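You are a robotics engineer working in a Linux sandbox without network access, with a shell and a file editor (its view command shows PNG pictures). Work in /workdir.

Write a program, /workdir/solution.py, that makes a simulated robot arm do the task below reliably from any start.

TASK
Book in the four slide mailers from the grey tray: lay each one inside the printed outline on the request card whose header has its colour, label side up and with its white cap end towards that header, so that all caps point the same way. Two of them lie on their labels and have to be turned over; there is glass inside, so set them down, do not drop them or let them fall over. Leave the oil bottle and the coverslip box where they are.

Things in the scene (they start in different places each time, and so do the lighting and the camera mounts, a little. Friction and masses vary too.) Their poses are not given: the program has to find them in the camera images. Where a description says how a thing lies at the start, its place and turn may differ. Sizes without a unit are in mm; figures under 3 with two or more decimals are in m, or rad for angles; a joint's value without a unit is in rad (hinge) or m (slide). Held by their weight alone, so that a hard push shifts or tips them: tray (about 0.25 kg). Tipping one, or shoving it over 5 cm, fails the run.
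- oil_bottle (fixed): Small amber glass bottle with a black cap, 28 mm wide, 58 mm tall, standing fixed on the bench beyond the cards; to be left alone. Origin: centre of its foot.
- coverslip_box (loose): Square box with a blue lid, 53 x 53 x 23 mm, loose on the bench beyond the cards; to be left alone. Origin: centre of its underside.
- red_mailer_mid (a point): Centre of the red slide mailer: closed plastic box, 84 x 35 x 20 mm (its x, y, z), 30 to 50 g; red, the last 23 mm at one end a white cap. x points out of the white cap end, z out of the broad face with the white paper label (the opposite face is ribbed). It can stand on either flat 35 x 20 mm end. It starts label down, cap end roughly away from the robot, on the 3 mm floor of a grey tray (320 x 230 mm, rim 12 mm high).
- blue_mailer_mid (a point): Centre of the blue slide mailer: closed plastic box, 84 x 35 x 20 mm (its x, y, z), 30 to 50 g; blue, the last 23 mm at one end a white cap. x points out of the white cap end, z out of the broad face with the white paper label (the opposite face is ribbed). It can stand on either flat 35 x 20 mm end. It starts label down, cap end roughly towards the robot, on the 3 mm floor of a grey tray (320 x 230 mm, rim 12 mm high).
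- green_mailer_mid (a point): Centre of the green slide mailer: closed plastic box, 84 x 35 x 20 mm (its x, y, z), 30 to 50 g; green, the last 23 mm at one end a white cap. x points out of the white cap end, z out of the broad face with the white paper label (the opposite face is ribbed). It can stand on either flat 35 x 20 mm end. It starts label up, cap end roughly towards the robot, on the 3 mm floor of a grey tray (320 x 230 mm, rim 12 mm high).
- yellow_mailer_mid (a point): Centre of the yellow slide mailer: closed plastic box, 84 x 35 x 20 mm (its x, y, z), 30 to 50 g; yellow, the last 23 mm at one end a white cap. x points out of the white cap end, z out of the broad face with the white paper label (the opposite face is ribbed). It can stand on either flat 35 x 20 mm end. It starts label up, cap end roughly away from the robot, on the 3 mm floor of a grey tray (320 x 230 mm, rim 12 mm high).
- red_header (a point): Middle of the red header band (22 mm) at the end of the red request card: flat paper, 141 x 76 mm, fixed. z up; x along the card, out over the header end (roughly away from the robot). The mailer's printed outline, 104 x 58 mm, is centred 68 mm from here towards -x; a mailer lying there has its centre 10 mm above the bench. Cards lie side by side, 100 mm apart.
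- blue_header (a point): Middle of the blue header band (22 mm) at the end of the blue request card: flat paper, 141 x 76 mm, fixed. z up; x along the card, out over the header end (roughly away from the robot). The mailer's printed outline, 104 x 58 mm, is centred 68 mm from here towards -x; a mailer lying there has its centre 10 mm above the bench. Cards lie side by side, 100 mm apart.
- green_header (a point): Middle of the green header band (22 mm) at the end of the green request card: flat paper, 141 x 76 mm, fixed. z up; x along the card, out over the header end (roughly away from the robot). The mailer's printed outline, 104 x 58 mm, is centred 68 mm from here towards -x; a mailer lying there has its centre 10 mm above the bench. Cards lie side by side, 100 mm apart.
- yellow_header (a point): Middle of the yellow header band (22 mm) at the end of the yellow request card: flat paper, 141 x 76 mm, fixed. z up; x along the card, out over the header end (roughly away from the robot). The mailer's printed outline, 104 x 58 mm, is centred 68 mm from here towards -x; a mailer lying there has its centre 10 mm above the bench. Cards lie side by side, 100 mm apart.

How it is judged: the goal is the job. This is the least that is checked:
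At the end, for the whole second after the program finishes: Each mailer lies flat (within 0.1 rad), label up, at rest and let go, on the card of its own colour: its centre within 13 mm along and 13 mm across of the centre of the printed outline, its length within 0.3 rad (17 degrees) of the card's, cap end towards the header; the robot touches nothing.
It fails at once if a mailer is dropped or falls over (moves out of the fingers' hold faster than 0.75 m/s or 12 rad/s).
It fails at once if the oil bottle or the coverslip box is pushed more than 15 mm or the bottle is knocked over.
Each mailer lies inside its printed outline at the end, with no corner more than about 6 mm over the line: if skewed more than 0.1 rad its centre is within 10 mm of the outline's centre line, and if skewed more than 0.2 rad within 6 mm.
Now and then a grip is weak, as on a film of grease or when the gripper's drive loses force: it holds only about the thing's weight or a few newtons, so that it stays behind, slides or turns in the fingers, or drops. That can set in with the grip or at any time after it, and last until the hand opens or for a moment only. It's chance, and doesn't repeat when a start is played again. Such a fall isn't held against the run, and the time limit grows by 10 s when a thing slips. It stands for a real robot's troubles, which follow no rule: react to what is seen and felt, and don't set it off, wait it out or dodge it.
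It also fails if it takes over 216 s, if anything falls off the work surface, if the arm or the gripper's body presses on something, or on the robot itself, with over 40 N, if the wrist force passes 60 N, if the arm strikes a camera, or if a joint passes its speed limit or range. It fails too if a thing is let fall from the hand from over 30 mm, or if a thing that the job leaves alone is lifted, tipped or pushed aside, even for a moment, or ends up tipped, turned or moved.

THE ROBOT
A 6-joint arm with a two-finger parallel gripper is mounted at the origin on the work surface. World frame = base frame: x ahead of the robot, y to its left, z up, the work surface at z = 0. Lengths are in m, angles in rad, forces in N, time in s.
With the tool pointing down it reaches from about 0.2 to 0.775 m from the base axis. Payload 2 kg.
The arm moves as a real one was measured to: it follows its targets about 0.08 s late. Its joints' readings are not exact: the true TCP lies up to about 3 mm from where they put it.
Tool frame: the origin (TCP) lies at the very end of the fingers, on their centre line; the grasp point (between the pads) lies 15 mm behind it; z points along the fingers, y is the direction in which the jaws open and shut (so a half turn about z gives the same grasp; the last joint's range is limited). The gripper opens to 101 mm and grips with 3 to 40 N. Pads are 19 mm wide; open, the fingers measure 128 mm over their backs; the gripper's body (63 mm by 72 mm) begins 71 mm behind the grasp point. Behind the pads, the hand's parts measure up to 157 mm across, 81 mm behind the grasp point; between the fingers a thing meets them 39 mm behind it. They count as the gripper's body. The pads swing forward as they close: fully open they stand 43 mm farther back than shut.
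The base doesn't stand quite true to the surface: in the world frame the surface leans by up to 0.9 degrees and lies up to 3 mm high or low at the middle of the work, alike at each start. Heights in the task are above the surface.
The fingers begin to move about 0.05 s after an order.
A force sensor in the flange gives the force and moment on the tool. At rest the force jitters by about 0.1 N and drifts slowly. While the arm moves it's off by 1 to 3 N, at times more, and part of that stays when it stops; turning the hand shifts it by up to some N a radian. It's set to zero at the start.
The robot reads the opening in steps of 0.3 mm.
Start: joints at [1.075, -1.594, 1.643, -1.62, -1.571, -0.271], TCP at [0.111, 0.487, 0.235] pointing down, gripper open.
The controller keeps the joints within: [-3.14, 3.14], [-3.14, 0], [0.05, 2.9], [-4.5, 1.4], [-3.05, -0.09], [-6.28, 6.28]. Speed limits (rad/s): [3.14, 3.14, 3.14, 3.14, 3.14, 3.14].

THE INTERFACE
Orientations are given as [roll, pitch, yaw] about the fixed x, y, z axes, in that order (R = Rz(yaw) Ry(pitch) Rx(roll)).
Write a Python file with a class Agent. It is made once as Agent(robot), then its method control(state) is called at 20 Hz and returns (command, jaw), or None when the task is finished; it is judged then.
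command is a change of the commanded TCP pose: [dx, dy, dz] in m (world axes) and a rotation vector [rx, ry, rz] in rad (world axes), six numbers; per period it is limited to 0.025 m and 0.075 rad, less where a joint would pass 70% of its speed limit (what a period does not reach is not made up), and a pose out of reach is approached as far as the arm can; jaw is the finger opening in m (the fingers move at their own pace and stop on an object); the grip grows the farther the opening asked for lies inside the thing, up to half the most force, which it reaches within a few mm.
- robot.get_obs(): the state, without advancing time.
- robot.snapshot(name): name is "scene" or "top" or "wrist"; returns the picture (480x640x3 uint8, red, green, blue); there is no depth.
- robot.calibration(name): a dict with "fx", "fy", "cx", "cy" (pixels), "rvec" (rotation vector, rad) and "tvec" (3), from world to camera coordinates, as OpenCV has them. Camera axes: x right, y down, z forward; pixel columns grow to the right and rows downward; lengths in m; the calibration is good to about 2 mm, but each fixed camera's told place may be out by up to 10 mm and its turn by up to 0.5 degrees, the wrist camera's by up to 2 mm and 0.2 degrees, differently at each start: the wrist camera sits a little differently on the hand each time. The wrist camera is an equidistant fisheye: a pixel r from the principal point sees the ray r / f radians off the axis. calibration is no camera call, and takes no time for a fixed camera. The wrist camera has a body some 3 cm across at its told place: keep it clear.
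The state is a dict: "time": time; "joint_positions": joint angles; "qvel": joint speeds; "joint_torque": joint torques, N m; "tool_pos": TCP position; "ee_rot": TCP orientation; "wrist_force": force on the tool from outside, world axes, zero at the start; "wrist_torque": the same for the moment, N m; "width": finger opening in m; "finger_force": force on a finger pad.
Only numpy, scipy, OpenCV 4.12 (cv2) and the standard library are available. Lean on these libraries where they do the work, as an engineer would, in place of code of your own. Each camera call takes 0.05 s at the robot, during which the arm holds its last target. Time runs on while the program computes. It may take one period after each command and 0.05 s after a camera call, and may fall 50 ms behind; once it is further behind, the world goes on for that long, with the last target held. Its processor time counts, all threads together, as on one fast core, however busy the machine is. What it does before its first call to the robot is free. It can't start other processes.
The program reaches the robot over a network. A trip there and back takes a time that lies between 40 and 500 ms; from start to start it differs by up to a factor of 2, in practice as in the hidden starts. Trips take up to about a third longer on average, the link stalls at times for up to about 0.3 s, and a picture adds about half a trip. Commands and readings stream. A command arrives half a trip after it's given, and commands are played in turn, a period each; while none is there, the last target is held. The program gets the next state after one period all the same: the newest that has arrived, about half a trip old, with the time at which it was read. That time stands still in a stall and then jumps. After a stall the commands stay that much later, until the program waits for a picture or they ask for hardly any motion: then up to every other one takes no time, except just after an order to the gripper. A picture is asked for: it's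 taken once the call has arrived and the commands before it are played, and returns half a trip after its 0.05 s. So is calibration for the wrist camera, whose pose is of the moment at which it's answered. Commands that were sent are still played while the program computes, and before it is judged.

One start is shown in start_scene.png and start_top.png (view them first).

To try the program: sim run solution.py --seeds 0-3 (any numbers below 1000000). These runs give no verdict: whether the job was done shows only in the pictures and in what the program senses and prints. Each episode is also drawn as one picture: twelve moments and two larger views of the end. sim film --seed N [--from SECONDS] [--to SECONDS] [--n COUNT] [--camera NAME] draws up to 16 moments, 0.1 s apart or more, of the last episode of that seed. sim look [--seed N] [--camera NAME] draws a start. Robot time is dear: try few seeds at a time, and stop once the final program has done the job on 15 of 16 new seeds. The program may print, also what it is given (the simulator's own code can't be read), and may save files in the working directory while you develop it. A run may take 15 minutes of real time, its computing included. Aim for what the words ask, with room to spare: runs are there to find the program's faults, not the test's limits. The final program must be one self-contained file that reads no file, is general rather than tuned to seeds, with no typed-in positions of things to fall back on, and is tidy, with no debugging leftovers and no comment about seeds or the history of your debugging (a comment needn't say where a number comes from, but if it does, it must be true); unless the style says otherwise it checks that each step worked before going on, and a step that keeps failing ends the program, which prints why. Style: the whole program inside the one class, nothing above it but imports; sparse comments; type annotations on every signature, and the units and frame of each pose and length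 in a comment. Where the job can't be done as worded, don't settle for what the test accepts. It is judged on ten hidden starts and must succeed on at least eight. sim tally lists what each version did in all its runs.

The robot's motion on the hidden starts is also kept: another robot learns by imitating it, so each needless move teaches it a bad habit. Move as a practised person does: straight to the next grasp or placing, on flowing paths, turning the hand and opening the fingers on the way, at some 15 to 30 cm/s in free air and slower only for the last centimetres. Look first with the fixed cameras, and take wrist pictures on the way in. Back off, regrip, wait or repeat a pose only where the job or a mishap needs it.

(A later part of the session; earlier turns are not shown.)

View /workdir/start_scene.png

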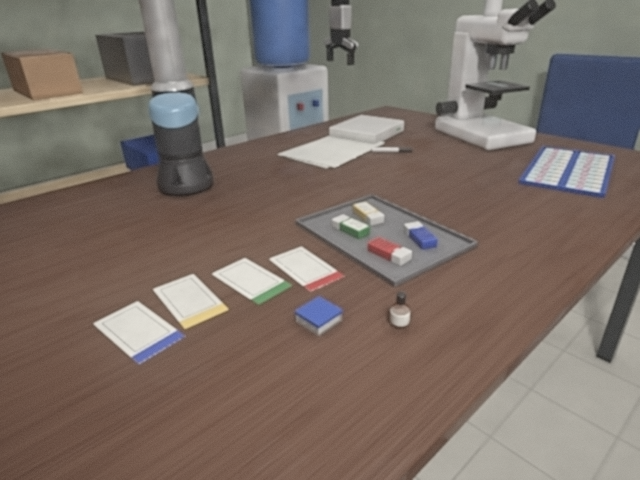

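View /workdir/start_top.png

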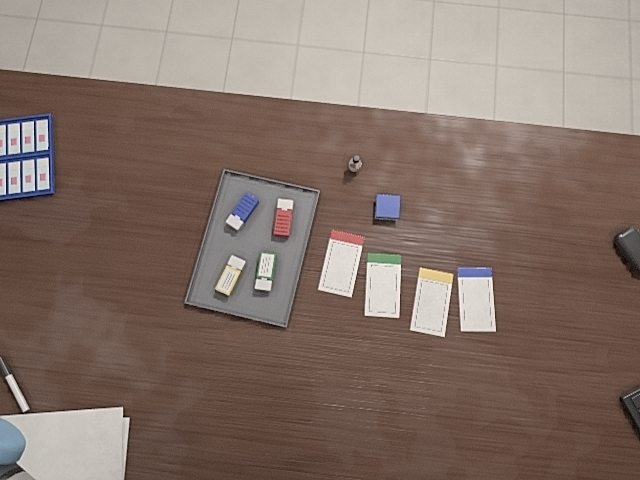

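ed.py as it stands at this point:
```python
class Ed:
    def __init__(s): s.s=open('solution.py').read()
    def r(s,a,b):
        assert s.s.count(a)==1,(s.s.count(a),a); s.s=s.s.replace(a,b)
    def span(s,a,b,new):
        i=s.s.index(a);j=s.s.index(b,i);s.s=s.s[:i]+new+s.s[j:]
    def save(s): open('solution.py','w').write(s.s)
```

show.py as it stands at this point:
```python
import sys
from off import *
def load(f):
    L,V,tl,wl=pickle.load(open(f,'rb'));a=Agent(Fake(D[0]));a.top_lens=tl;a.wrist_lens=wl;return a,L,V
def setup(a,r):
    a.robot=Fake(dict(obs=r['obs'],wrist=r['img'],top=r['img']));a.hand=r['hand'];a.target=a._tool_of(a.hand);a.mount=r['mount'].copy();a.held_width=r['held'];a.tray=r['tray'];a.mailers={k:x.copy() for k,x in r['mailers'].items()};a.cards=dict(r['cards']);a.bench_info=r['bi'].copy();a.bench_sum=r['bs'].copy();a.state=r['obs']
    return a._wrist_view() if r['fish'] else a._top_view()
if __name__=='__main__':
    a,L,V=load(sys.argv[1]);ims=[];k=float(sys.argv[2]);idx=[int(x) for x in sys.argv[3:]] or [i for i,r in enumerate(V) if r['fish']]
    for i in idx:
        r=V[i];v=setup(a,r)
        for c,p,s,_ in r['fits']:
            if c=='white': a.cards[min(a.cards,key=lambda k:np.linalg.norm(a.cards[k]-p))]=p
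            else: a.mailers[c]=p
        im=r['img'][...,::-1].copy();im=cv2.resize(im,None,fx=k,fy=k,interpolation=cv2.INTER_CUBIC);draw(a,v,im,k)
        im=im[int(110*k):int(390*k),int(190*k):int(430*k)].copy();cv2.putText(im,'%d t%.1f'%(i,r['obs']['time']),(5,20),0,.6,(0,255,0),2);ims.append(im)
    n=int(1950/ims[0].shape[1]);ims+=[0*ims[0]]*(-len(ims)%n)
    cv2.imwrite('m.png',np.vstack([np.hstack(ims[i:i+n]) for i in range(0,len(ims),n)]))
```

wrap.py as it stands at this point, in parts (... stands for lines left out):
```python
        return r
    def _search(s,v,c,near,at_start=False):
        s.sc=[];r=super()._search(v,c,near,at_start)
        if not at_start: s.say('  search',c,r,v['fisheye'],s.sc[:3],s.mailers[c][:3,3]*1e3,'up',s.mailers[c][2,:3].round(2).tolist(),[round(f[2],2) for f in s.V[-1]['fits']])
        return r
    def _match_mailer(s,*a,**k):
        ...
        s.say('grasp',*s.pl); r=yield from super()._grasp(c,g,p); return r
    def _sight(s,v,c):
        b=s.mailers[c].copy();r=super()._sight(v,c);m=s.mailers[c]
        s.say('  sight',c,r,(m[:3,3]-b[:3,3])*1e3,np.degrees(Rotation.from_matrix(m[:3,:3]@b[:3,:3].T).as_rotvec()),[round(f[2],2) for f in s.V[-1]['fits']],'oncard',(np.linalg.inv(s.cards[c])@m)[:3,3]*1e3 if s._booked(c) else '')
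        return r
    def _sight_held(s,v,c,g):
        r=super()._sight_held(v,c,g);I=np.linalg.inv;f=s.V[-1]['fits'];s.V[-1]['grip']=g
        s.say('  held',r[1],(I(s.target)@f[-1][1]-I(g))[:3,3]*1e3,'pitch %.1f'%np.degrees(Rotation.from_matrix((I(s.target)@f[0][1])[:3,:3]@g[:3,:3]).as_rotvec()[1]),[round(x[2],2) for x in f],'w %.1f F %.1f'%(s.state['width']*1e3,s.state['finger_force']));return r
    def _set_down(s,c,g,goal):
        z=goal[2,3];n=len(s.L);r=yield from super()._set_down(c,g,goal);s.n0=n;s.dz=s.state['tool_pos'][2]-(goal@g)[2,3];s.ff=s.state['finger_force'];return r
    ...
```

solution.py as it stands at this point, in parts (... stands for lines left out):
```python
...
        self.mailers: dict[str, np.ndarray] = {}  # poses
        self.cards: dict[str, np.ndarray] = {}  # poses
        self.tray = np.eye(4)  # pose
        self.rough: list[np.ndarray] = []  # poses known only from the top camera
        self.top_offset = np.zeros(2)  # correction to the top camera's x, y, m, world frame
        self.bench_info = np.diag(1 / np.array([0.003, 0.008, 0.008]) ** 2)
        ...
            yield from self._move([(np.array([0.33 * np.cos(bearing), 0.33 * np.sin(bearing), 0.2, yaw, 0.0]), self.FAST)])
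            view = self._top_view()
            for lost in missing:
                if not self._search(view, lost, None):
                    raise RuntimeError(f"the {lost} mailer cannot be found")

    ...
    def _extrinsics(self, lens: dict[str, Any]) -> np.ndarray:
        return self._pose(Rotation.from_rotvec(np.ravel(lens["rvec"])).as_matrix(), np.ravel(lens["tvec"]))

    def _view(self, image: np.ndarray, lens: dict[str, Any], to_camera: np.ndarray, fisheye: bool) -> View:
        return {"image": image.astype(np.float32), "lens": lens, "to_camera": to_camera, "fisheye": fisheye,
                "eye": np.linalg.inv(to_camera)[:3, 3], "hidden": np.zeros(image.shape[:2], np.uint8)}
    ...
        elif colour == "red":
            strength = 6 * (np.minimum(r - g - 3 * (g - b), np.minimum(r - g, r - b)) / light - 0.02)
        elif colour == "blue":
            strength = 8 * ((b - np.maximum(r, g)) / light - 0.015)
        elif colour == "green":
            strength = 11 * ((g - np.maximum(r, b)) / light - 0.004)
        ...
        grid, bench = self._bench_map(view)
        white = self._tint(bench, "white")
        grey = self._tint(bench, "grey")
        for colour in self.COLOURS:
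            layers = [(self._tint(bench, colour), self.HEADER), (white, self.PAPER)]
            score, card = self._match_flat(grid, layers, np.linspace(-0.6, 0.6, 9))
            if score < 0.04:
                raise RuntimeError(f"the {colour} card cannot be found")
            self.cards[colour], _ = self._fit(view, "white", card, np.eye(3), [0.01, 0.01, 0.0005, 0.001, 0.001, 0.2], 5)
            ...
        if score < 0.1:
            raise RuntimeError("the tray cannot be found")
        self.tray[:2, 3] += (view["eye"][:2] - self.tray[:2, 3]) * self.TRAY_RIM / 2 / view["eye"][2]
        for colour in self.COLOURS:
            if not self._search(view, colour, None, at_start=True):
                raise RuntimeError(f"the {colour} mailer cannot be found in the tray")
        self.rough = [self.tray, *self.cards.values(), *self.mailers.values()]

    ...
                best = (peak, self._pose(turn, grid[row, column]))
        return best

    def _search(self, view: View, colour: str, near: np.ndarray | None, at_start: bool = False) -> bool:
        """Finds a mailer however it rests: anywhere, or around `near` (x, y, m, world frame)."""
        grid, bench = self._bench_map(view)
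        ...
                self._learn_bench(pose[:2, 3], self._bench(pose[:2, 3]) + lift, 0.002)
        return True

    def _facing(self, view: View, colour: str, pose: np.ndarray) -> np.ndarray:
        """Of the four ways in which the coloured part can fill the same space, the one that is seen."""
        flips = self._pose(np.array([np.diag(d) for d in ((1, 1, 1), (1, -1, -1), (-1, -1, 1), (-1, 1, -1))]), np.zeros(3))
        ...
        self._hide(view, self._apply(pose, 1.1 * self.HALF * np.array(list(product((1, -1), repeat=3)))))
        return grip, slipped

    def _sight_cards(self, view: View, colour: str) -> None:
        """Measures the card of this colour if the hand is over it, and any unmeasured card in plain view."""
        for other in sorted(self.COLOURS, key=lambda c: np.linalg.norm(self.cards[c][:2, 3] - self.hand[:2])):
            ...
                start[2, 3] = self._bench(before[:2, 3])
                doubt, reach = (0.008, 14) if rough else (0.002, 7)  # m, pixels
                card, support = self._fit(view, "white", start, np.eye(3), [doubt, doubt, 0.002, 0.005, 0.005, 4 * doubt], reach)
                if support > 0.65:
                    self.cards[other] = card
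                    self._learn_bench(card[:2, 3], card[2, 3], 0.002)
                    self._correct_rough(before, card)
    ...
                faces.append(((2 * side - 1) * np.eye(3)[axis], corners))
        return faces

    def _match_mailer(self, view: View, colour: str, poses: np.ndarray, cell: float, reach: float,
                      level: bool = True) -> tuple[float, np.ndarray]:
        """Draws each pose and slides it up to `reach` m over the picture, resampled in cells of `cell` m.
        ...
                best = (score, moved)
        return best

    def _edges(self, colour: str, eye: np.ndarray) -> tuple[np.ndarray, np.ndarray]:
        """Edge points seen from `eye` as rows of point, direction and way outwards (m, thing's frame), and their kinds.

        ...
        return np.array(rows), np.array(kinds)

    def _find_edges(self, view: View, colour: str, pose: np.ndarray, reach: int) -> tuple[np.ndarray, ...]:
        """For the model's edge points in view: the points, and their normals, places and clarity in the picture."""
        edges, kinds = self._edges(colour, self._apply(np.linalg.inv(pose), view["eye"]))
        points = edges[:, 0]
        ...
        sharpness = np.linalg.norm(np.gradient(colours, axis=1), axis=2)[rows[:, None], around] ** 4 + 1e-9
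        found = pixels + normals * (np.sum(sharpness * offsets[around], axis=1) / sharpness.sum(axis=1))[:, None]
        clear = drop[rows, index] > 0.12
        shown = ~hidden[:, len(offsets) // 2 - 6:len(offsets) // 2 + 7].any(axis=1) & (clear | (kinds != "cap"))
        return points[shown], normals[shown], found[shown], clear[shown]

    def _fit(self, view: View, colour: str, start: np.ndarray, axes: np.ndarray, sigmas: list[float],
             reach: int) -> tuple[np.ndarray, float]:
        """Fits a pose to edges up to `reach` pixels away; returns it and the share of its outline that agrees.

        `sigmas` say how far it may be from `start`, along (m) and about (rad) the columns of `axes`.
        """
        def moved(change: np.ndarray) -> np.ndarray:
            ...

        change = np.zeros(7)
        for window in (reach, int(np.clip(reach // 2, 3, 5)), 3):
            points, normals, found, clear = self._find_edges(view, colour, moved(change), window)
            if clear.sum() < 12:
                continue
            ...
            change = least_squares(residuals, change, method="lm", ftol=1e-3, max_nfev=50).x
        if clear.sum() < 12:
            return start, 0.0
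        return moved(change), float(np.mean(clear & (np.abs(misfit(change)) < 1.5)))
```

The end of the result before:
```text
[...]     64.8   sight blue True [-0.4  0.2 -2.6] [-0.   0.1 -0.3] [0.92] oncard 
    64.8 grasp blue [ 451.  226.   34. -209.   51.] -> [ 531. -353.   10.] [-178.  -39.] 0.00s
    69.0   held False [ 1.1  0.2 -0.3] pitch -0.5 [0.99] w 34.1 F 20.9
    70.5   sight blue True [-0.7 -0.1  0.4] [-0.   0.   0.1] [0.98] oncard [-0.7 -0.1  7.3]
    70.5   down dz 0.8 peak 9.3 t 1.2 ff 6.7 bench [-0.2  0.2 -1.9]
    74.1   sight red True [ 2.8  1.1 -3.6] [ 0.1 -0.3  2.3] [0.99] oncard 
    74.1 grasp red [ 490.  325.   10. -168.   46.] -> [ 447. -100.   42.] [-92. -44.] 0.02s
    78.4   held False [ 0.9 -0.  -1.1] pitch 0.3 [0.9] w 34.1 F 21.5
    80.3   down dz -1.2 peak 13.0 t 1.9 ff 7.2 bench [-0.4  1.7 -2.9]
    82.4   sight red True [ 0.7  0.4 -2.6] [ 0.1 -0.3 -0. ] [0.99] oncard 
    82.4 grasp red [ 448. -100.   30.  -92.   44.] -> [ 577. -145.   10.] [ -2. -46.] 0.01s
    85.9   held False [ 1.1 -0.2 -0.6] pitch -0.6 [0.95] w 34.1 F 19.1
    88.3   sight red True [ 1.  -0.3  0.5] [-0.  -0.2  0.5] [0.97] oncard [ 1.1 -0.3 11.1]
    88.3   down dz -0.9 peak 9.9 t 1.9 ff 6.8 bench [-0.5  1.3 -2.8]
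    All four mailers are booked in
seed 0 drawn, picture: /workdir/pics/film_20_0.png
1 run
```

```bash
cd /workdir; python3 - <<'E'
from ed import Ed
e=Ed()
e.r('''        if support < 0.8:
            leaning, better''','''        if support < 0.92:
            leaning, better''')
e.r("if better > support + 0.1:","if better > support + 0.06 and abs(leaning[2, axis]) < 0.994:")
e.r("if abs(pose[2, axis]) > 0.999:","if abs(pose[2, axis]) > 0.999 and support > 0.88:")
e.save()
E
cat > ev2.py <<'E'
from show import *
from scipy.spatial.transform import Rotation as R
I=np.linalg.inv;rng=np.random.default_rng(0);bad=n=0;marg=[];ns=bs=0
for f in sorted(glob.glob('data/r*.pkl')):
    a,L,V=load(f)
    for i,r in enumerate(V):
        if not r['fish']: continue
        fs=[x for x in r['fits'] if x[0]!='white']
        if not fs: continue
        c=fs[0][0]
        if r['held']:
            for ang in (0,.25,-.4,.8,-1.3):
                v=setup(a,r);g=r['grip'];T=R.from_euler('y',ang).as_matrix();pad=np.array([0,0,-.012])
                wrong=I(a._pose(T,pad-T@pad+rng.uniform(-1,1,3)*[.008,0,.005]*(ang!=0))@I(g))
                g2,sl=a._sight_held(v,c,wrong);d=I(g2)[:3,3]-I(g)[:3,3];pe=np.degrees(R.from_matrix(g2[:3,:3].T@g[:3,:3]).magnitude());n+=1
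                if pe>6 or np.linalg.norm(d)>.007 or (ang==0 and sl): bad+=1;print('held',f,i,c,ang,sl,round(pe),(d*1e3).round(),round(r['hand'][4],1))
        else:
            v=setup(a,r);p=[x for x in fs if x[0]==c][-1][1]
            flips=a._pose(np.array([np.diag(d) for d in ((1,1,1),(1,-1,-1),(-1,-1,1),(-1,1,-1))]),np.zeros(3));flips[2:,0,3]=a.CAP_X-.042
            s=np.array([a._match_mailer(v,c,p@fl[None],.0015,.008)[0] for fl in flips]);marg.append(s[0]-s[1:])
            if a._refine(v,c,p) and abs(a.mailers[c][2,a._up_axis(p)])<.995: print('lean',f,i,a.mailers[c][2,:3])
            if abs(r['hand'][4])<.1:
                ok=a._search(v,c,p[:2,3]);ns+=1
                if not ok or np.abs(a.mailers[c]-p).max()>.1: bs+=1;print('search',f,i,c,ok,a.mailers[c][:3,3]-p[:3,3],a.mailers[c][2,:3])
    if V[-1].get('end'):
        r=V[-2];setup(a,r);a.robot=Fake(dict(top=V[-1]['img']));v=a._top_view();out=[]
        a.top_offset*=0
        for c in a.COLOURS:
            a.cards[c]=a._fit(v,'white',a.cards[c],np.eye(3),[.01,.01,.0005,.001,.001,.1],8)[0]
        for c in a.COLOURS:
            sc=[];o=a._match_mailer
            def mm(*k): x=o(*k);sc.append(round(x[0],2));return x
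            a._match_mailer=mm;ok=a._search(v,c,None);del a._match_mailer
            q=I(a.cards[c])@a.mailers[c];print(f,c,ok,sc,(q[:2,3]*1e3).round(),np.diag(q)[:3].round(1))
print(bad,n,bs,ns);print(np.sort(np.array(marg),0)[:6])
E
python3 ev2.py
```

```text
held data/r10299.pkl 2 green 0.8 True 50 [  2.   0. -17.] 0.0
held data/r10299.pkl 2 green -1.3 False 74 [ 2.  0. -1.] 0.0
search data/r10299.pkl 3 green True [-0.025 -0.002  0.   ] [-0.002  0.001  1.   ]
held data/r10299.pkl 5 yellow 0.25 True 10 [-3.  0.  3.] 0.0
held data/r10299.pkl 5 yellow -1.3 False 74 [ 4.  0. -2.] 0.0
search data/r10299.pkl 6 yellow True [-0.026 -0.001  0.001] [-0.003  0.     1.   ]
held data/r10299.pkl 8 blue 0.25 True 15 [ 15.   0. -19.] -0.8
held data/r10299.pkl 8 blue -0.4 False 23 [-3.  0.  7.] -0.8
held data/r10299.pkl 8 blue 0.8 False 46 [-0.  0. -9.] -0.8
held data/r10299.pkl 8 blue -1.3 False 74 [-9.  0.  1.] -0.8
held data/r10299.pkl 13 red -0.4 True 30 [  2.   0. -17.] 0.8
held data/r10299.pkl 13 red 0.8 True 38 [-6.  0. 18.] 0.8
held data/r10299.pkl 13 red -1.3 False 74 [ -2.   0. -11.] 0.8
held data/r10299.pkl 15 red 0.8 False 46 [ 2.  0. -3.] 0.6
held data/r10299.pkl 15 red -1.3 False 74 [-3.  0.  2.] 0.6
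data/r10299.pkl red True [0.96, 0.33, 0.41] [-25.  -1.] [-1. -1.  1.]
data/r10299.pkl blue True [0.96, 0.54, 1.15] [-124.   69.] [0.  0.9 0. ]
data/r10299.pkl green True [0.91, 0.96] [-24.   1.] [-1. -1.  1.]
data/r10299.pkl yellow False [0.38, 0.41] [-6.  5.] [1. 1. 1.]
held data/r22530.pkl 2 yellow 0.8 True 18 [-14.   0.  -1.] 0.0
held data/r22530.pkl 5 green -0.4 True 13 [-0.  0. -9.] 0.0
search data/r22530.pkl 6 green True [-0.027 -0.002  0.002] [-0.006 -0.     1.   ]
held data/r22530.pkl 8 blue 0.25 False 14 [ 3.  0. -1.] 0.8
held data/r22530.pkl 8 blue -0.4 True 8 [ 2.  0. -7.] 0.8
held data/r22530.pkl 8 blue 0.8 False 46 [3. 0. 4.] 0.8
held data/r22530.pkl 8 blue -1.3 True 35 [ 6.  0. -7.] 0.8
held data/r22530.pkl 10 blue 0.25 True 7 [-2.  0. -7.] 0.8
held data/r22530.pkl 10 blue -0.4 True 7 [-2.  0. -7.] 0.8
held data/r22530.pkl 10 blue 0.8 True 7 [-2.  0. -7.] 0.8
held data/r22530.pkl 10 blue -1.3 True 7 [-2.  0. -7.] 0.8
held data/r22530.pkl 13 red 0.25 True 16 [8. 0. 3.] -0.8
held data/r22530.pkl 13 red 0.8 True 21 [13.  0.  3.] -0.8
held data/r22530.pkl 13 red -1.3 False 74 [-11.   0.   5.] -0.8
held data/r22530.pkl 15 red 0.8 True 102 [60.  0. 11.] -0.6
held data/r22530.pkl 15 red -1.3 False 74 [  1.   0. -16.] -0.6
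lean data/r22530.pkl 16 [-0.001  0.239  0.971]
data/r22530.pkl red True [0.94, 0.78, 0.34] [62. 27.] [ 0.1 -0.   0. ]
data/r22530.pkl blue True [0.93, 0.51, 0.48] [215. 154.] [-0.2  0.2 -1. ]
data/r22530.pkl green True [0.8, 0.93] [-25.  -2.] [-1. -1.  1.]
data/r22530.pkl yellow True [0.83, 0.98, 0.42] [-22.  -2.] [-1. -1.  1.]
held data/r4254.pkl 4 green -0.4 True 13 [2. 0. 5.] -0.8
held data/r4254.pkl 4 green 0.8 True 38 [10.  0.  7.] -0.8
held data/r4254.pkl 8 yellow -0.4 True 14 [ 1.  0. -2.] 0.0
lean data/r4254.pkl 11 [0.172 0.015 0.985]
search data/r4254.pkl 11 yellow True [-0.001 -0.001  0.002] [0.172 0.016 0.985]
held data/r4254.pkl 12 yellow 0 True 13 [-1.  0. -1.] 0.0
held data/r4254.pkl 12 yellow 0.25 True 11 [-0.  0. -1.] 0.0
held data/r4254.pkl 12 yellow -0.4 True 11 [-0.  0. -1.] 0.0
held data/r4254.pkl 12 yellow 0.8 True 13 [-1.  0. -1.] 0.0
held data/r4254.pkl 12 yellow -1.3 True 54 [ 10.   0. -26.] 0.0
held data/r4254.pkl 13 yellow 0.8 True 9 [ 1.  0. -0.] -0.2
held data/r4254.pkl 13 yellow -1.3 True 76 [ 22.   0. -24.] -0.2
held data/r4254.pkl 16 green 0.8 True 66 [17.  0. -3.] -1.1
held data/r4254.pkl 16 green -1.3 False 74 [-22.   0.  -9.] -1.1
held data/r4254.pkl 18 green -1.3 False 74 [-3.  0.  2.] 0.4
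held data/r4254.pkl 21 blue 0.25 True 15 [ 15.   0. -18.] -0.8
held data/r4254.pkl 21 blue -1.3 True 1 [ 5.  0. -8.] -0.8
held data/r4254.pkl 26 red 0.25 False 14 [-4.  0. -1.] -0.8
held data/r4254.pkl 26 red -0.4 True 21 [ -6.   0. -12.] -0.8
held data/r4254.pkl 26 red -1.3 False 74 [-8.  0.  1.] -0.8
held data/r4254.pkl 28 red 0.8 True 12 [2. 0. 1.] -0.8
data/r4254.pkl red False [0.69, 0.35, 0.44] [-9. -3.] [1. 1. 1.]
data/r4254.pkl blue True [0.89, 0.51, 0.95] [-392.  511.] [ 0. -0. -1.]
data/r4254.pkl green True [0.99, 0.98] [-22.   1.] [-1. -1.  1.]
data/r4254.pkl yellow True [0.91, 0.43, 0.48] [-25.  -3.] [-1. -1.  1.]
held data/r43109.pkl 2 green -1.3 False 74 [ 2.  0. -6.] 0.0
search data/r43109.pkl 3 green True [-0.026 -0.002  0.001] [-0.004  0.     1.   ]
search data/r43109.pkl 6 yellow True [-0.024 -0.001 -0.001] [0.002 0.    1.   ]
held data/r43109.pkl 8 red -0.4 True 27 [ -8.   0. -15.] -0.8
held data/r43109.pkl 8 red -1.3 False 74 [-11.   0.   4.] -0.8
held data/r43109.pkl 10 red 0.8 False 46 [6. 0. 8.] -0.7
held data/r43109.pkl 10 red -1.3 False 74 [ -7.   0. -15.] -0.7
held data/r43109.pkl 13 blue 0.25 True 6 [-2.  0.  5.] 0.8
held data/r43109.pkl 13 blue -0.4 True 16 [ 1.  0. -9.] 0.8
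held data/r43109.pkl 13 blue -1.3 True 75 [ 10.   0. -20.] 0.8
held data/r43109.pkl 15 blue 0.25 False 14 [-4.  0. -1.] 0.6
held data/r43109.pkl 15 blue -1.3 False 74 [-7.  0.  2.] 0.6
data/r43109.pkl red True [0.86, 0.81] [-27.  -2.] [-1. -1.  1.]
data/r43109.pkl blue False [0.55, 0.51, 0.61] [-10.  -4.] [1. 1. 1.]
data/r43109.pkl green False [] [-9.  2.] [1. 1. 1.]
data/r43109.pkl yellow True [0.81] [-8. 29.] [-0.  -0.2 -0. ]
held data/r45431.pkl 4 yellow 0.8 True 18 [-14.   0.  -0.] 0.0
held data/r45431.pkl 7 green 0.25 False 14 [-1.  0.  1.] 0.0
held data/r45431.pkl 7 green -0.4 False 23 [ 5.  0. -4.] 0.0
held data/r45431.pkl 7 green 0.8 True 16 [-2.  0.  2.] 0.0
search data/r45431.pkl 8 green True [-0.025  0.    -0.   ] [0.004 0.    1.   ]
held data/r45431.pkl 10 red -0.4 True 15 [-6.  0. -7.] -0.8
held data/r45431.pkl 10 red -1.3 True 63 [ -7.   0. -28.] -0.8
held data/r45431.pkl 12 red 0.8 True 24 [10.  0. -9.] -0.6
held data/r45431.pkl 15 blue 0.8 True 33 [-5.  0. 15.] 0.8
held data/r45431.pkl 15 blue -1.3 False 74 [ 7.  0. -6.] 0.8
held data/r45431.pkl 17 blue 0.8 False 46 [-1.  0. -4.] 0.4
data/r45431.pkl red False [0.68] [-2. -4.] [1. 1. 1.]
data/r45431.pkl blue False [0.51, 0.5, 0.67] [ 4. -2.] [1. 1. 1.]
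data/r45431.pkl green True [1.04, 0.72] [-25.  -3.] [-1. -1.  1.]
data/r45431.pkl yellow False [0.52, 0.39, 0.57] [ 5. -5.] [1. 1. 1.]
search data/r49386.pkl 6 yellow True [-0.025 -0.001 -0.   ] [ 0.001 -0.     1.   ]
held data/r49386.pkl 8 red -1.3 True 65 [ -6.   0. -29.] -0.8
held data/r49386.pkl 13 blue -0.4 False 23 [-2.  0. -4.] 0.8
held data/r49386.pkl 13 blue 0.8 True 30 [-4.  0. 14.] 0.8
held data/r49386.pkl 15 blue -0.4 False 23 [-9.  0. -4.] 0.6
held data/r49386.pkl 15 blue 0.8 False 46 [-2.  0. -7.] 0.6
held data/r49386.pkl 16 blue 0.25 True 16 [-13.   0.  12.] 0.5
held data/r49386.pkl 16 blue -0.4 True 1 [-1.  0.  8.] 0.5
held data/r49386.pkl 16 blue 0.8 False 46 [ 2.  0. -3.] 0.5
data/r49386.pkl red True [0.91, 0.85, 0.34] [-32.  -1.] [-1. -1.  1.]
data/r49386.pkl blue True [1.01, 0.53, 0.65] [212. 161.] [-0.  1. -0.]
data/r49386.pkl green True [0.99, 0.84] [-23.   0.] [-1. -1.  1.]
data/r49386.pkl yellow True [0.91, 0.48, 0.84] [-24.   1.] [-1. -1.  1.]
75 210 8 27
[[ 0.    -0.003  0.136]
 [ 0.     0.015  0.173]
 [ 0.     0.016  0.288]
 [ 0.012  0.04   0.374]
 [ 0.201  0.041  0.383]
 [ 0.202  0.043  0.446]]
```

```bash
cd /workdir; cp solution.py v1.py; python3 - <<'E'
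from ed import Ed
e=Ed()
e.r("strength = 8 * ((b - np.maximum(r, g)) / light - 0.015)","strength = 9 * ((b - np.maximum(r, g) - 0.8 * np.abs(g - r)) / light - 0.012)")
e.r('''        self.rough: list''','''        self.lookalikes: dict[str, np.ndarray] = {}  # where each colour shows outside the tray, on the bench map
        self.rough: list''')
e.r('''        for colour in self.COLOURS:
            if not self._search(view, colour, None, at_start=True):
                raise RuntimeError(f"the {colour} mailer cannot be found in the tray")
''','''        outside = self._tray_margin(grid[..., :2]) > 0
        for colour in self.COLOURS:
            tint = self._tint(bench, colour)
            fixed = (cv2.blur(tint, (3, 3)) > 0.25) & outside
            self.lookalikes[colour] = cv2.dilate(fixed.astype(np.uint8), np.ones((9, 9), np.uint8)) > 0
            face = (0, 180 * (colour in self.LABEL_DOWN))
            scores, poses = self._candidates(view, colour, grid, tint * ~outside, [face], 1)
            if not len(scores) or scores[0] < 0.6:
                raise RuntimeError(f"the {colour} mailer cannot be found in the tray")
            self.mailers[colour] = poses[0]
''')
e.span("    def _search","    def _sight_cards",'''    def _candidates(self, view: View, colour: str, grid: np.ndarray, tint: np.ndarray, faces: list[tuple[int, int]],
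                    blobs: int) -> tuple[np.ndarray, np.ndarray]:
        """Scores and poses, best first, of a mailer on each of `faces` (pitch, roll, degrees) at the strongest blobs."""
        tint = cv2.GaussianBlur(tint, (0, 0), 4)
        found = []
        for _ in range(blobs):
            _, peak, _, (column, row) = cv2.minMaxLoc(tint)
            if peak < 0.01:
                break
            cv2.circle(tint, (column, row), 16, 0.0, -1)
            for face in faces:
                turns = Rotation.from_euler("ZYX", [(yaw, *face) for yaw in range(0, 360, 10)], degrees=True)
                scores, poses = self._match_mailer(view, colour, self._rested(turns.as_matrix(), grid[row, column, :2]), 0.0025)
                found.append((scores[0], poses[0]))
        found.sort(key=lambda match: -match[0])
        return np.array([score for score, _ in found]), np.array([pose for _, pose in found])

    def _search(self, view: View, colour: str, near: np.ndarray) -> bool:
        """Finds a mailer, however it rests, around `near` (x, y, m, world frame)."""
        grid, bench = self._bench_map(view)
        closeness = 1 - np.linalg.norm(grid[..., :2] - near, axis=-1) / (0.3 if view["fisheye"] else 0.9)
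        tint = self._tint(bench, colour) * ~self.lookalikes[colour] * np.maximum(closeness, 0).astype(np.float32)
        faces = [(0, 0), (0, 180), (0, 90), (0, -90), (90, 0), (-90, 0)]
        scores, poses = self._candidates(view, colour, grid, tint, faces, 2)
        if not len(scores) or scores[0] < 0.6:
            return False
        if view["fisheye"]:
            return self._refine(view, colour, poses[:3])
        self.mailers[colour] = poses[0]
        return True

    def _sight(self, view: View, colour: str) -> bool:
        """Measures a resting mailer in a wrist picture."""
        before = self.mailers[colour]
        if self._astride(colour, self.hand):
            pose, support = self._fit(view, colour, before, np.eye(3), [0.002, 0.002, 0.002, 0.008, 0.008, 0.03], 8)
            if support > 0.65:
                self.mailers[colour] = pose
                return True
        turns = Rotation.from_euler("z", [0.0, -0.15, 0.15]).as_matrix() @ before[:3, :3]
        _, poses = self._match_mailer(view, colour, self._pose(turns, before[:3, 3]), 0.002)
        if not self._refine(view, colour, poses[:1]) and not self._search(view, colour, before[:2, 3]):
            return False
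        self._correct_rough(before, self.mailers[colour])
        return True

    def _refine(self, view: View, colour: str, guesses: np.ndarray) -> bool:
        """Fits each guess, in all four ways in which the coloured part can fill its space, and keeps the best."""
        flips = self._pose(np.array([np.diag(d) for d in ((1, 1, 1), (1, -1, -1), (-1, -1, 1), (-1, 1, -1))]), np.zeros(3))
        flips[2:, 0, 3] = self.CAP_X - self.HALF[0]
        starts = []
        for guess in guesses:
            axis = self._up_axis(guess)
            levelling = Rotation.align_vectors([0, 0, 1], guess[:3, axis] * np.sign(guess[2, axis]))[0].as_matrix()
            starts += list(self._rested(levelling @ guess[:3, :3], guess[:2, 3]) @ flips[:4 if axis else 2])
        pose, support = self._best_fit(view, colour, starts, np.eye(3), [0.02, 0.02, 0.003, 0.008, 0.008, 0.3])
        axis = self._up_axis(pose)
        if support < 0.85:
            leaning, better = self._fit(view, colour, pose, np.eye(3), [0.02, 0.02, 0.015, 0.3, 0.3, 0.3], 10)
            if better > support + 0.12 and abs(leaning[2, axis]) < 0.994:
                pose, support = leaning, better
        if support < 0.55:
            return False
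        self.mailers[colour] = pose
        lift = pose[2, 3] - self.HALF[axis] - self._floor(pose[:2, 3])  # m above the expected floor
        if abs(pose[2, axis]) > 0.999 and support > 0.8 and abs(lift) < 0.007:
            self._learn_bench(pose[:2, 3], self._bench(pose[:2, 3]) + lift, 0.002)
        return True

    def _best_fit(self, view: View, colour: str, starts: Iterable[np.ndarray], axes: np.ndarray,
                  sigmas: list[float]) -> tuple[np.ndarray, float]:
        """The fit that explains the picture best, with its support; the first start is given the benefit of doubt."""
        fits = []
        for start in starts:
            pose, support = self._fit(view, colour, start, axes, sigmas, 9)
            points, normals, found, clear, kinds, _ = self._find_edges(view, colour, pose, 3)
            agrees = clear & (np.abs(np.sum((self._project(view, self._apply(pose, points)) - found) * normals, axis=1)) < 1.5)
            cap = (agrees[kinds == "cap"].sum() + 2) / ((kinds == "cap").sum() + 5)
            likeness = self._match_mailer(view, colour, pose[None], 0.0015, reach=0.0, cap_weight=0.0)[0][0]
            fits.append((support + 0.6 * cap + 2 * likeness + 0.1 * (not fits), pose, support))
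            if len(fits) == 1 and min(support, likeness) > 0.9 and cap > 0.7:
                break
        return max(fits, key=lambda fit: fit[0])[1:]

    def _sight_held(self, view: View, colour: str, grip: np.ndarray) -> tuple[np.ndarray, bool]:
        """The grip as the wrist camera sees it, and whether the mailer has slipped."""
        axes, expected = self.target[:3, :3], self.target @ np.linalg.inv(grip)
        sigmas = [0.01, 0.003, 0.01, 0.005, 0.2, 0.005]

        def pitch_of(pose: np.ndarray) -> float:
            return float(Rotation.from_matrix(pose[:3, :3] @ expected[:3, :3].T).as_rotvec() @ axes[:, 1])

        def differs(pose: np.ndarray) -> bool:
            shift = axes @ ((pose - expected)[:3, 3] @ axes * [1, 0, 1])  # m, world frame
            ray = expected[:3, 3] - view["eye"]
            across = np.linalg.norm(np.cross(shift, ray)) / np.linalg.norm(ray)  # depth is the less certain part
            return bool(abs(pitch_of(pose)) > 0.13 or across > 0.003 or np.linalg.norm(shift) > 0.009)

        pose, support = self._fit(view, colour, expected, axes, sigmas, 9)
        if support < 0.75 or differs(pose):
            pad = np.array([0, 0, -0.012])  # m, tool frame
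            turns = Rotation.from_euler("y", np.arange(-1.8, 1.81, 0.12)).as_matrix()
            poses = self.target @ self._pose(turns, pad - turns @ pad) @ np.linalg.inv(grip)
            guesses = self._match_mailer(view, colour, poses, 0.002, level=False)[1]
            pose, support = self._best_fit(view, colour, [expected, *guesses[:10]], axes, sigmas)
        centre = self._apply(np.linalg.inv(self.target), pose[:3, 3])  # m, tool frame
        slipped = support > 0.5 and differs(pose)
        if slipped:
            turn = Rotation.from_euler("y", pitch_of(pose)).as_matrix() @ grip[:3, :3].T
            grip = np.linalg.inv(self._pose(turn, centre * [1, 0, 1]))
        elif support > 0.75:
            # The jaws centre the mailer, so any offset across them is the camera's.
            self.mount = self.mount @ self._pose(np.eye(3), [0, np.clip(centre[1], -0.002, 0.002), 0])
        box = 1.1 * self.HALF * np.array(list(product((1, -1), repeat=3)))  # m, mailer frame
        self._hide(view, self._apply(self.target @ np.linalg.inv(grip), box))
        return grip, slipped

''')
e.span("    def _match_mailer","    def _edges",'''    def _match_mailer(self, view: View, colour: str, poses: np.ndarray, cell: float, reach: float = 0.03,
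                      level: bool = True, cap_weight: float = 0.2) -> tuple[np.ndarray, np.ndarray]:
        """Draws each pose and slides it up to `reach` m over the picture, resampled in cells of `cell` m.

        Returns the scores and the slid poses, best first; with `level`, the poses keep their height.
        """
        centre, eye = poses[:, :3, 3].mean(axis=0), view["eye"]
        distance = np.linalg.norm(centre - eye)
        axes = Rotation.align_vectors(centre - eye, [0, 0, 1])[0].as_matrix()
        half, slide = int(0.06 / cell), int(reach / cell)
        span = np.arange(-half - slide, half + slide + 1) * cell
        plane = centre + np.stack(np.meshgrid(span, span), axis=-1) @ axes[:, :2].T  # m, world frame
        pixels = self._project(view, plane)
        patch = self._sample(view["image"], pixels)
        on_bench = eye + (plane - eye) * (eye[2] / np.maximum(eye[2] - plane[..., 2:], 1e-3))
        header = self._covers(on_bench, self.cards[colour], self.HEADER, 0.004)
        shown = ((self._sample(view["hidden"], pixels, 1.0) == 0) & ~header).astype(np.float32)
        tint, white = self._tint(patch, colour) * shown, self._tint(patch, "white")
        window = np.ones((2 * half + 1,) * 2, np.float32)
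        tint_energy = cv2.matchTemplate(tint ** 2, window, cv2.TM_CCORR) + 1

        parts = [(n, c, (255, 0, 0)) for n, c in self._faces(-self.HALF[0], self.CAP_X)]
        parts += [(n, c, (0, 255, 0)) for n, c in self._faces(self.CAP_X, self.HALF[0])]
        parts += [(np.array([0, 0, side]), self._corners(mark, side * self.HALF[2]), (0, 255, 0))
                  for mark, side in ((self.LABEL, 1), (self.TAB, 1), (self.TAB, -1))]
        normals, corners, paints = (np.array(column) for column in zip(*parts))
        scores, slid = np.zeros(len(poses)), poses.copy()
        for index, pose in enumerate(poses):
            rays = (self._apply(pose, corners) - eye) @ axes
            outlines = ((rays[..., :2] / rays[..., 2:] * distance / cell + half) * 2 + 0.5).round().astype(np.int32)
            drawing = np.zeros((4 * half + 2, 4 * half + 2, 3), np.uint8)
            for part in np.flatnonzero(np.sum((normals @ pose[:3, :3].T @ axes) * rays[:, 0], axis=1) < 0):
                cv2.fillConvexPoly(drawing, outlines[part], paints[part].tolist())
            drawing = cv2.resize(drawing, window.shape, interpolation=cv2.INTER_AREA).astype(np.float32) / 255
            coloured, pale, _ = cv2.split(drawing)
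            drawn_energy = cv2.matchTemplate(shown, coloured ** 2, cv2.TM_CCORR) + 10
            likeness = cv2.matchTemplate(tint, coloured, cv2.TM_CCORR) / np.sqrt(tint_energy * drawn_energy)
            _, scores[index], _, (column, row) = cv2.minMaxLoc(likeness)
            under = white[row:row + len(window), column:column + len(window)]
            scores[index] += cap_weight * cv2.matchTemplate(under, pale, cv2.TM_CCOEFF_NORMED)[0, 0] * pale.any()
            place = pose[:3, 3] + axes[:, :2] @ [column - slide, row - slide] * cell  # m, world frame
            slid[index, :3, 3] = eye + (place - eye) * (pose[2, 3] - eye[2]) / (place[2] - eye[2]) if level else place
        order = np.argsort(-scores)
        return scores[order], slid[order]

''')
e.r('''        """For the model's edge points in view: the points, and their normals, places and clarity in the picture."""''','''        """The model's edge points in view: point, image normal, pixel found, whether clear, kind, whether lengthwise."""''')
e.r('''.any(axis=1) & (clear | (kinds != "cap"))
        return points[shown], normals[shown], found[shown], clear[shown]''','''.any(axis=1)
        return tuple(column[shown] for column in (points, normals, found, clear, kinds, np.abs(edges[:, 1, 0]) > 0.5))''')
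e.r("points, normals, found, clear = self._find","points, normals, found, clear, kinds, lengthwise = self._find")
e.r('''        return moved(change), float(np.mean(clear & (np.abs(misfit(change)) < 1.5)))''','''        agrees, counts = clear & (np.abs(misfit(change)) < 1.5), clear | (kinds != "cap")
        return moved(change), min(agrees[group].sum() / (counts[group].sum() + 1) for group in (lengthwise, ~lengthwise))''')
e.r("returns it and the share of its outline that agrees.\n\n","returns it and its support.\n\n        The support is the share of edge points that agree, lengthwise or crosswise, whichever is less.\n")
e.r("self._search(view, lost, None)","self._search(view, lost, spot)")
e.r("if support > 0.65:\n                    self.cards","if support > 0.55:\n                    self.cards")
e.save()
s=open('wrap.py').read()
a=s.index("    def _facing");b=s.index("    def _view(")
s=s[:a]+'''    def _search(s,v,c,near):
        r=super()._search(v,c,near)
        s.say('  search',c,r,v['fisheye'],s.mailers[c][:3,3]*1e3,'up',s.mailers[c][2,:3].round(2).tolist())
        return r
'''+s[b:]
s=s.replace("fits=[]))\n        return v","fits=[],la=s.lookalikes))\n        return v").replace("[round(f[2],2) for f","[round(float(f[2]),2) for f").replace("[round(x[2],2) for x in f]","[round(float(x[2]),2) for x in f]").replace("(I(s.target)@f[-1][1]-I(g))","(I(s.target)@f[0][1]-I(g))")
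open('wrap.py','w').write(s)
s=open('ev2.py').read()
s=s.replace("    a,L,V=load(f)\n","    a,L,V=load(f);a.robot=Fake(dict(top=V[0]['img']));a._survey()\n")
a=s.index("            flips=");b=s.index("            if abs(r['hand'][4])<.1")
s=s[:a]+'''            if len(fs)>1: p=fs[0][1]
            flips=a._pose(np.array([np.diag(d) for d in ((1,1,1),(1,-1,-1),(-1,-1,1),(-1,1,-1))]),np.zeros(3));flips[2:,0,3]=a.CAP_X-.042
            for k,fl in enumerate(flips[:4 if a._up_axis(p) else 2]):
                ok=a._refine(v,c,(p@fl)[None])
                if not ok or np.abs(a.mailers[c]-p).max()>.1: print('refine',f,i,c,k,ok,round(r['hand'][4],1),np.diag(I(p)@a.mailers[c]).round(2))
'''+s[b:]
a=s.index("            sc=[];o=")
s=s[:a]+'''            ok=a._search(v,c,a.cards[c][:2,3]+.05)
            q=I(a.cards[c])@a.mailers[c];out.append((c,ok,(q[:2,3]*1e3).round().tolist(),np.diag(q)[:3].round().tolist()))
        print(f,out)
print(bad,n,bs,ns)
'''
open('ev2.py','w').write(s)
E
python3 ev2.py; python3 ev.py; python3 off.py
```

```text
held data/r10299.pkl 8 blue 0.25 True 0 [ 3.  0. -7.] -0.8
data/r10299.pkl [('red', True, [1.0, -1.0], [1.0, 1.0, 1.0]), ('blue', True, [-1.0, -1.0], [1.0, 1.0, 1.0]), ('green', True, [1.0, -1.0], [1.0, 1.0, 1.0]), ('yellow', False, [-6.0, 5.0], [1.0, 1.0, 1.0])]
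held data/r22530.pkl 8 blue 0.25 True 59 [-3.  0. -8.] 0.8
held data/r22530.pkl 8 blue -0.4 True 8 [ 2.  0. -7.] 0.8
held data/r22530.pkl 8 blue 0.8 True 65 [ 1.  0. -8.] 0.8
held data/r22530.pkl 8 blue -1.3 True 6 [-16.   0. -12.] 0.8
held data/r22530.pkl 13 red 0.25 True 16 [8. 0. 3.] -0.8
held data/r22530.pkl 13 red 0.8 True 16 [9. 0. 3.] -0.8
held data/r22530.pkl 13 red -1.3 True 16 [8. 0. 3.] -0.8
refine data/r22530.pkl 14 red 0 True 1.0 [0.99 0.95 0.94 1.  ]
refine data/r22530.pkl 14 red 1 True 1.0 [0.99 0.95 0.94 1.  ]
data/r22530.pkl [('red', False, [10.0, -4.0], [1.0, 1.0, 1.0]), ('blue', True, [0.0, -1.0], [1.0, 1.0, 1.0]), ('green', True, [-1.0, -0.0], [1.0, 1.0, 1.0]), ('yellow', True, [2.0, -1.0], [1.0, 1.0, 1.0])]
refine data/r4254.pkl 3 green 1 True 0.8 [ 1. -1. -1.  1.]
refine data/r4254.pkl 5 green 1 True -0.8 [ 1. -1. -1.  1.]
refine data/r4254.pkl 6 green 1 True 0.0 [ 1. -1. -1.  1.]
refine data/r4254.pkl 9 yellow 0 True 0.0 [0.98 1.   0.98 1.  ]
refine data/r4254.pkl 9 yellow 1 True 0.0 [0.98 1.   0.98 1.  ]
refine data/r4254.pkl 9 yellow 2 True 0.0 [0.98 1.   0.98 1.  ]
refine data/r4254.pkl 9 yellow 3 True 0.0 [0.98 1.   0.98 1.  ]
search data/r4254.pkl 9 yellow True [-0.001 -0.001  0.004] [0.19  0.02  0.982]
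refine data/r4254.pkl 11 yellow 0 True 0.0 [0.99 1.   0.99 1.  ]
refine data/r4254.pkl 11 yellow 1 True 0.0 [ 1. -1. -1.  1.]
refine data/r4254.pkl 11 yellow 2 True 0.0 [0.99 1.   0.99 1.  ]
refine data/r4254.pkl 11 yellow 3 True 0.0 [0.99 1.   0.99 1.  ]
search data/r4254.pkl 11 yellow True [-0.001 -0.001  0.002] [0.172 0.015 0.985]
held data/r4254.pkl 12 yellow 0 True 13 [-1.  0. -1.] 0.0
held data/r4254.pkl 12 yellow 0.25 True 11 [-0.  0. -1.] 0.0
held data/r4254.pkl 12 yellow -0.4 True 11 [-0.  0. -1.] 0.0
held data/r4254.pkl 12 yellow 0.8 True 13 [-1.  0. -1.] 0.0
held data/r4254.pkl 12 yellow -1.3 True 13 [-1.  0. -1.] 0.0
refine data/r4254.pkl 15 green 1 True 0.4 [ 1. -1. -1.  1.]
refine data/r4254.pkl 15 green 3 True 0.4 [ 1. -1. -1.  1.]
data/r4254.pkl [('red', True, [-2.0, 1.0], [1.0, 1.0, 1.0]), ('blue', True, [-0.0, -1.0], [1.0, 1.0, 1.0]), ('green', True, [-22.0, 1.0], [-1.0, -1.0, 1.0]), ('yellow', True, [1.0, -0.0], [1.0, 1.0, 1.0])]
held data/r43109.pkl 2 green -1.3 True 14 [-3.  0. -4.] 0.0
held data/r43109.pkl 8 red 0.25 True 17 [9. 0. 5.] -0.8
held data/r43109.pkl 8 red -0.4 True 17 [9. 0. 5.] -0.8
held data/r43109.pkl 8 red -1.3 True 17 [9. 0. 5.] -0.8
held data/r43109.pkl 13 blue -0.4 True 14 [-4.  0. 10.] 0.8
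held data/r43109.pkl 13 blue 0.8 True 13 [-3.  0.  9.] 0.8
held data/r43109.pkl 13 blue -1.3 True 9 [-2.  0.  7.] 0.8
held data/r43109.pkl 15 blue 0.25 False 14 [-4.  0. -1.] 0.6
data/r43109.pkl [('red', True, [-2.0, -2.0], [1.0, 1.0, 1.0]), ('blue', True, [1.0, -2.0], [1.0, 1.0, 1.0]), ('green', False, [-9.0, 2.0], [1.0, 1.0, 1.0]), ('yellow', True, [2.0, 9.0], [0.0, 0.0, 0.0])]
held data/r45431.pkl 7 green 0.25 False 14 [-1.  0.  1.] 0.0
held data/r45431.pkl 10 red -0.4 True 27 [15.  0.  8.] -0.8
held data/r45431.pkl 10 red 0.8 True 27 [15.  0.  8.] -0.8
held data/r45431.pkl 10 red -1.3 True 27 [15.  0.  7.] -0.8
held data/r45431.pkl 15 blue 0.8 True 9 [-2.  0.  6.] 0.8
held data/r45431.pkl 15 blue -1.3 True 7 [-2.  0.  4.] 0.8
data/r45431.pkl [('red', False, [-2.0, -4.0], [1.0, 1.0, 1.0]), ('blue', True, [0.0, -3.0], [1.0, 1.0, 1.0]), ('green', True, [0.0, -1.0], [1.0, 1.0, 1.0]), ('yellow', False, [5.0, -5.0], [1.0, 1.0, 1.0])]
held data/r49386.pkl 13 blue -0.4 False 23 [-2.  0. -4.] 0.8
data/r49386.pkl [('red', True, [-6.0, -1.0], [1.0, 1.0, 1.0]), ('blue', True, [-30.0, -2.0], [-1.0, -1.0, 1.0]), ('green', True, [3.0, -0.0], [1.0, 1.0, 1.0]), ('yellow', True, [2.0, -0.0], [1.0, 1.0, 1.0])]
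28 210 2 27
('card', -1) 2 mean [0.25 0.14] sd [2.28 0.14] min [-2.03  0.  ] max [2.53 0.29]
('card', 0) 23 mean [-0.11  0.83] sd [1.17 0.18] min [-3.47  0.54] max [1.83 0.97]
('card', 1) 3 mean [-0.16  0.86] sd [0.57 0.08] min [-0.97  0.76] max [0.27 0.97]
('held', -1, 0) 9 mean [-0.02  0.27  0.52  0.87] sd [0.55 1.85 0.46 0.05] min [-1.02 -1.61  0.02  0.8 ] max [1.13 4.81 1.67 0.97]
('held', -1, 1) 1 mean [0.01 1.62 1.19 0.95] sd [0. 0. 0. 0.] min [0.01 1.62 1.19 0.95] max [0.01 1.62 1.19 0.95]
('held', -1, 2) 8 mean [-0.89 -0.72  0.5   0.89] sd [1.29 1.1  0.17 0.07] min [-2.32 -2.37  0.22  0.79] max [1.9  0.81 0.8  0.98]
('held', 0, 2) 12 mean [-1.34  0.55  0.52  0.89] sd [3.4  1.58 0.28 0.08] min [-12.52  -2.34   0.17   0.74] max [0.55 2.99 1.04 0.98]
('held', 1, 0) 5 mean [3.36 2.49 0.9  0.91] sd [1.14 1.17 0.07 0.07] min [1.55 0.4  0.83 0.78] max [4.82 3.59 1.02 0.95]
('held', 1, 2) 7 mean [-0.1   0.99  0.6   0.84] sd [2.17 2.46 0.39 0.13] min [-1.72 -1.53  0.15  0.59] max [5.1  6.25 1.36 0.98]
('rest', '', -1, 0) 6 mean [2.23 0.84] sd [2.09 0.06] min [-0.72  0.77] max [5.31 0.93]
('rest', '', 1, 0) 8 mean [-1.15  0.9 ] sd [1.28 0.08] min [-2.72  0.73] max [0.67 0.97]
('rest', 'blue', -1, 2) 6 mean [2.64 0.9 ] sd [1.88 0.12] min [0.15 0.65] max [5.54 0.97]
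('rest', 'blue', 1, 2) 6 mean [-2.52  0.8 ] sd [1.26 0.1 ] min [-4.27  0.62] max [-0.95  0.94]
('rest', 'green', -1, 1) 1 mean [3.15 0.93] sd [0. 0.] min [3.15 0.93] max [3.15 0.93]
('rest', 'green', 0, 1) 1 mean [1.07 0.93] sd [0. 0.] min [1.07 0.93] max [1.07 0.93]
('rest', 'green', 0, 2) 10 mean [-0.45  0.93] sd [1.1  0.02] min [-2.43  0.88] max [0.9  0.97]
('rest', 'green', 1, 1) 1 mean [0.36 0.83] sd [0. 0.] min [0.36 0.83] max [0.36 0.83]
('rest', 'green', 1, 2) 2 mean [-0.12  0.98] sd [0.92 0.  ] min [-1.04  0.97] max [0.81 0.98]
('rest', 'red', -1, 2) 6 mean [0.54 0.9 ] sd [1.95 0.08] min [-1.22  0.73] max [4.24 0.97]
('rest', 'red', 1, 2) 6 mean [-2.18  0.92] sd [1.27 0.11] min [-4.09  0.67] max [-0.56  0.98]
('rest', 'yellow', -1, 2) 1 mean [0.63 0.94] sd [0. 0.] min [0.63 0.94] max [0.63 0.94]
('rest', 'yellow', 0, 2) 16 mean [1.62 0.85] sd [4.06 0.14] min [-2.52  0.57] max [11.31  0.99]
0 0.86 True; 1 0.61 True; 2 0.72 True; 3 0.86 True; 4 0.85 True; 5 0.88 True; 6 0.78 True; 7 0.82 True; 8 0.78 True; 9 0.85 True; 10 0.86 True; 11 0.85 True; 12 0.75 True; 13 0.59 True; 14 0.73 True; 15 0.8 True; 16 0.84 True; 17 0.63 True; 18 0.6 True; 19 0.54 False; 20 0.56 True; 21 0.55 True; 22 0.58 True; 23 0.58 True; 24 0.63 True; 25 0.61 True; 26 0.62 True; 27 0.62 True; 28 0.69 True; 29 0.66 True; 30 0.53 True; 31 0.52 True; 32 0.52 True; 33 0.58 True; 34 0.76 True; 35 0.57 True; 36 0.85 True; 37 0.58 True; 38 0.6 True; 39 0.83 True; 40 0.86 True; 41 0.91 True; 42 0.85 True; 43 0.72 True;
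```

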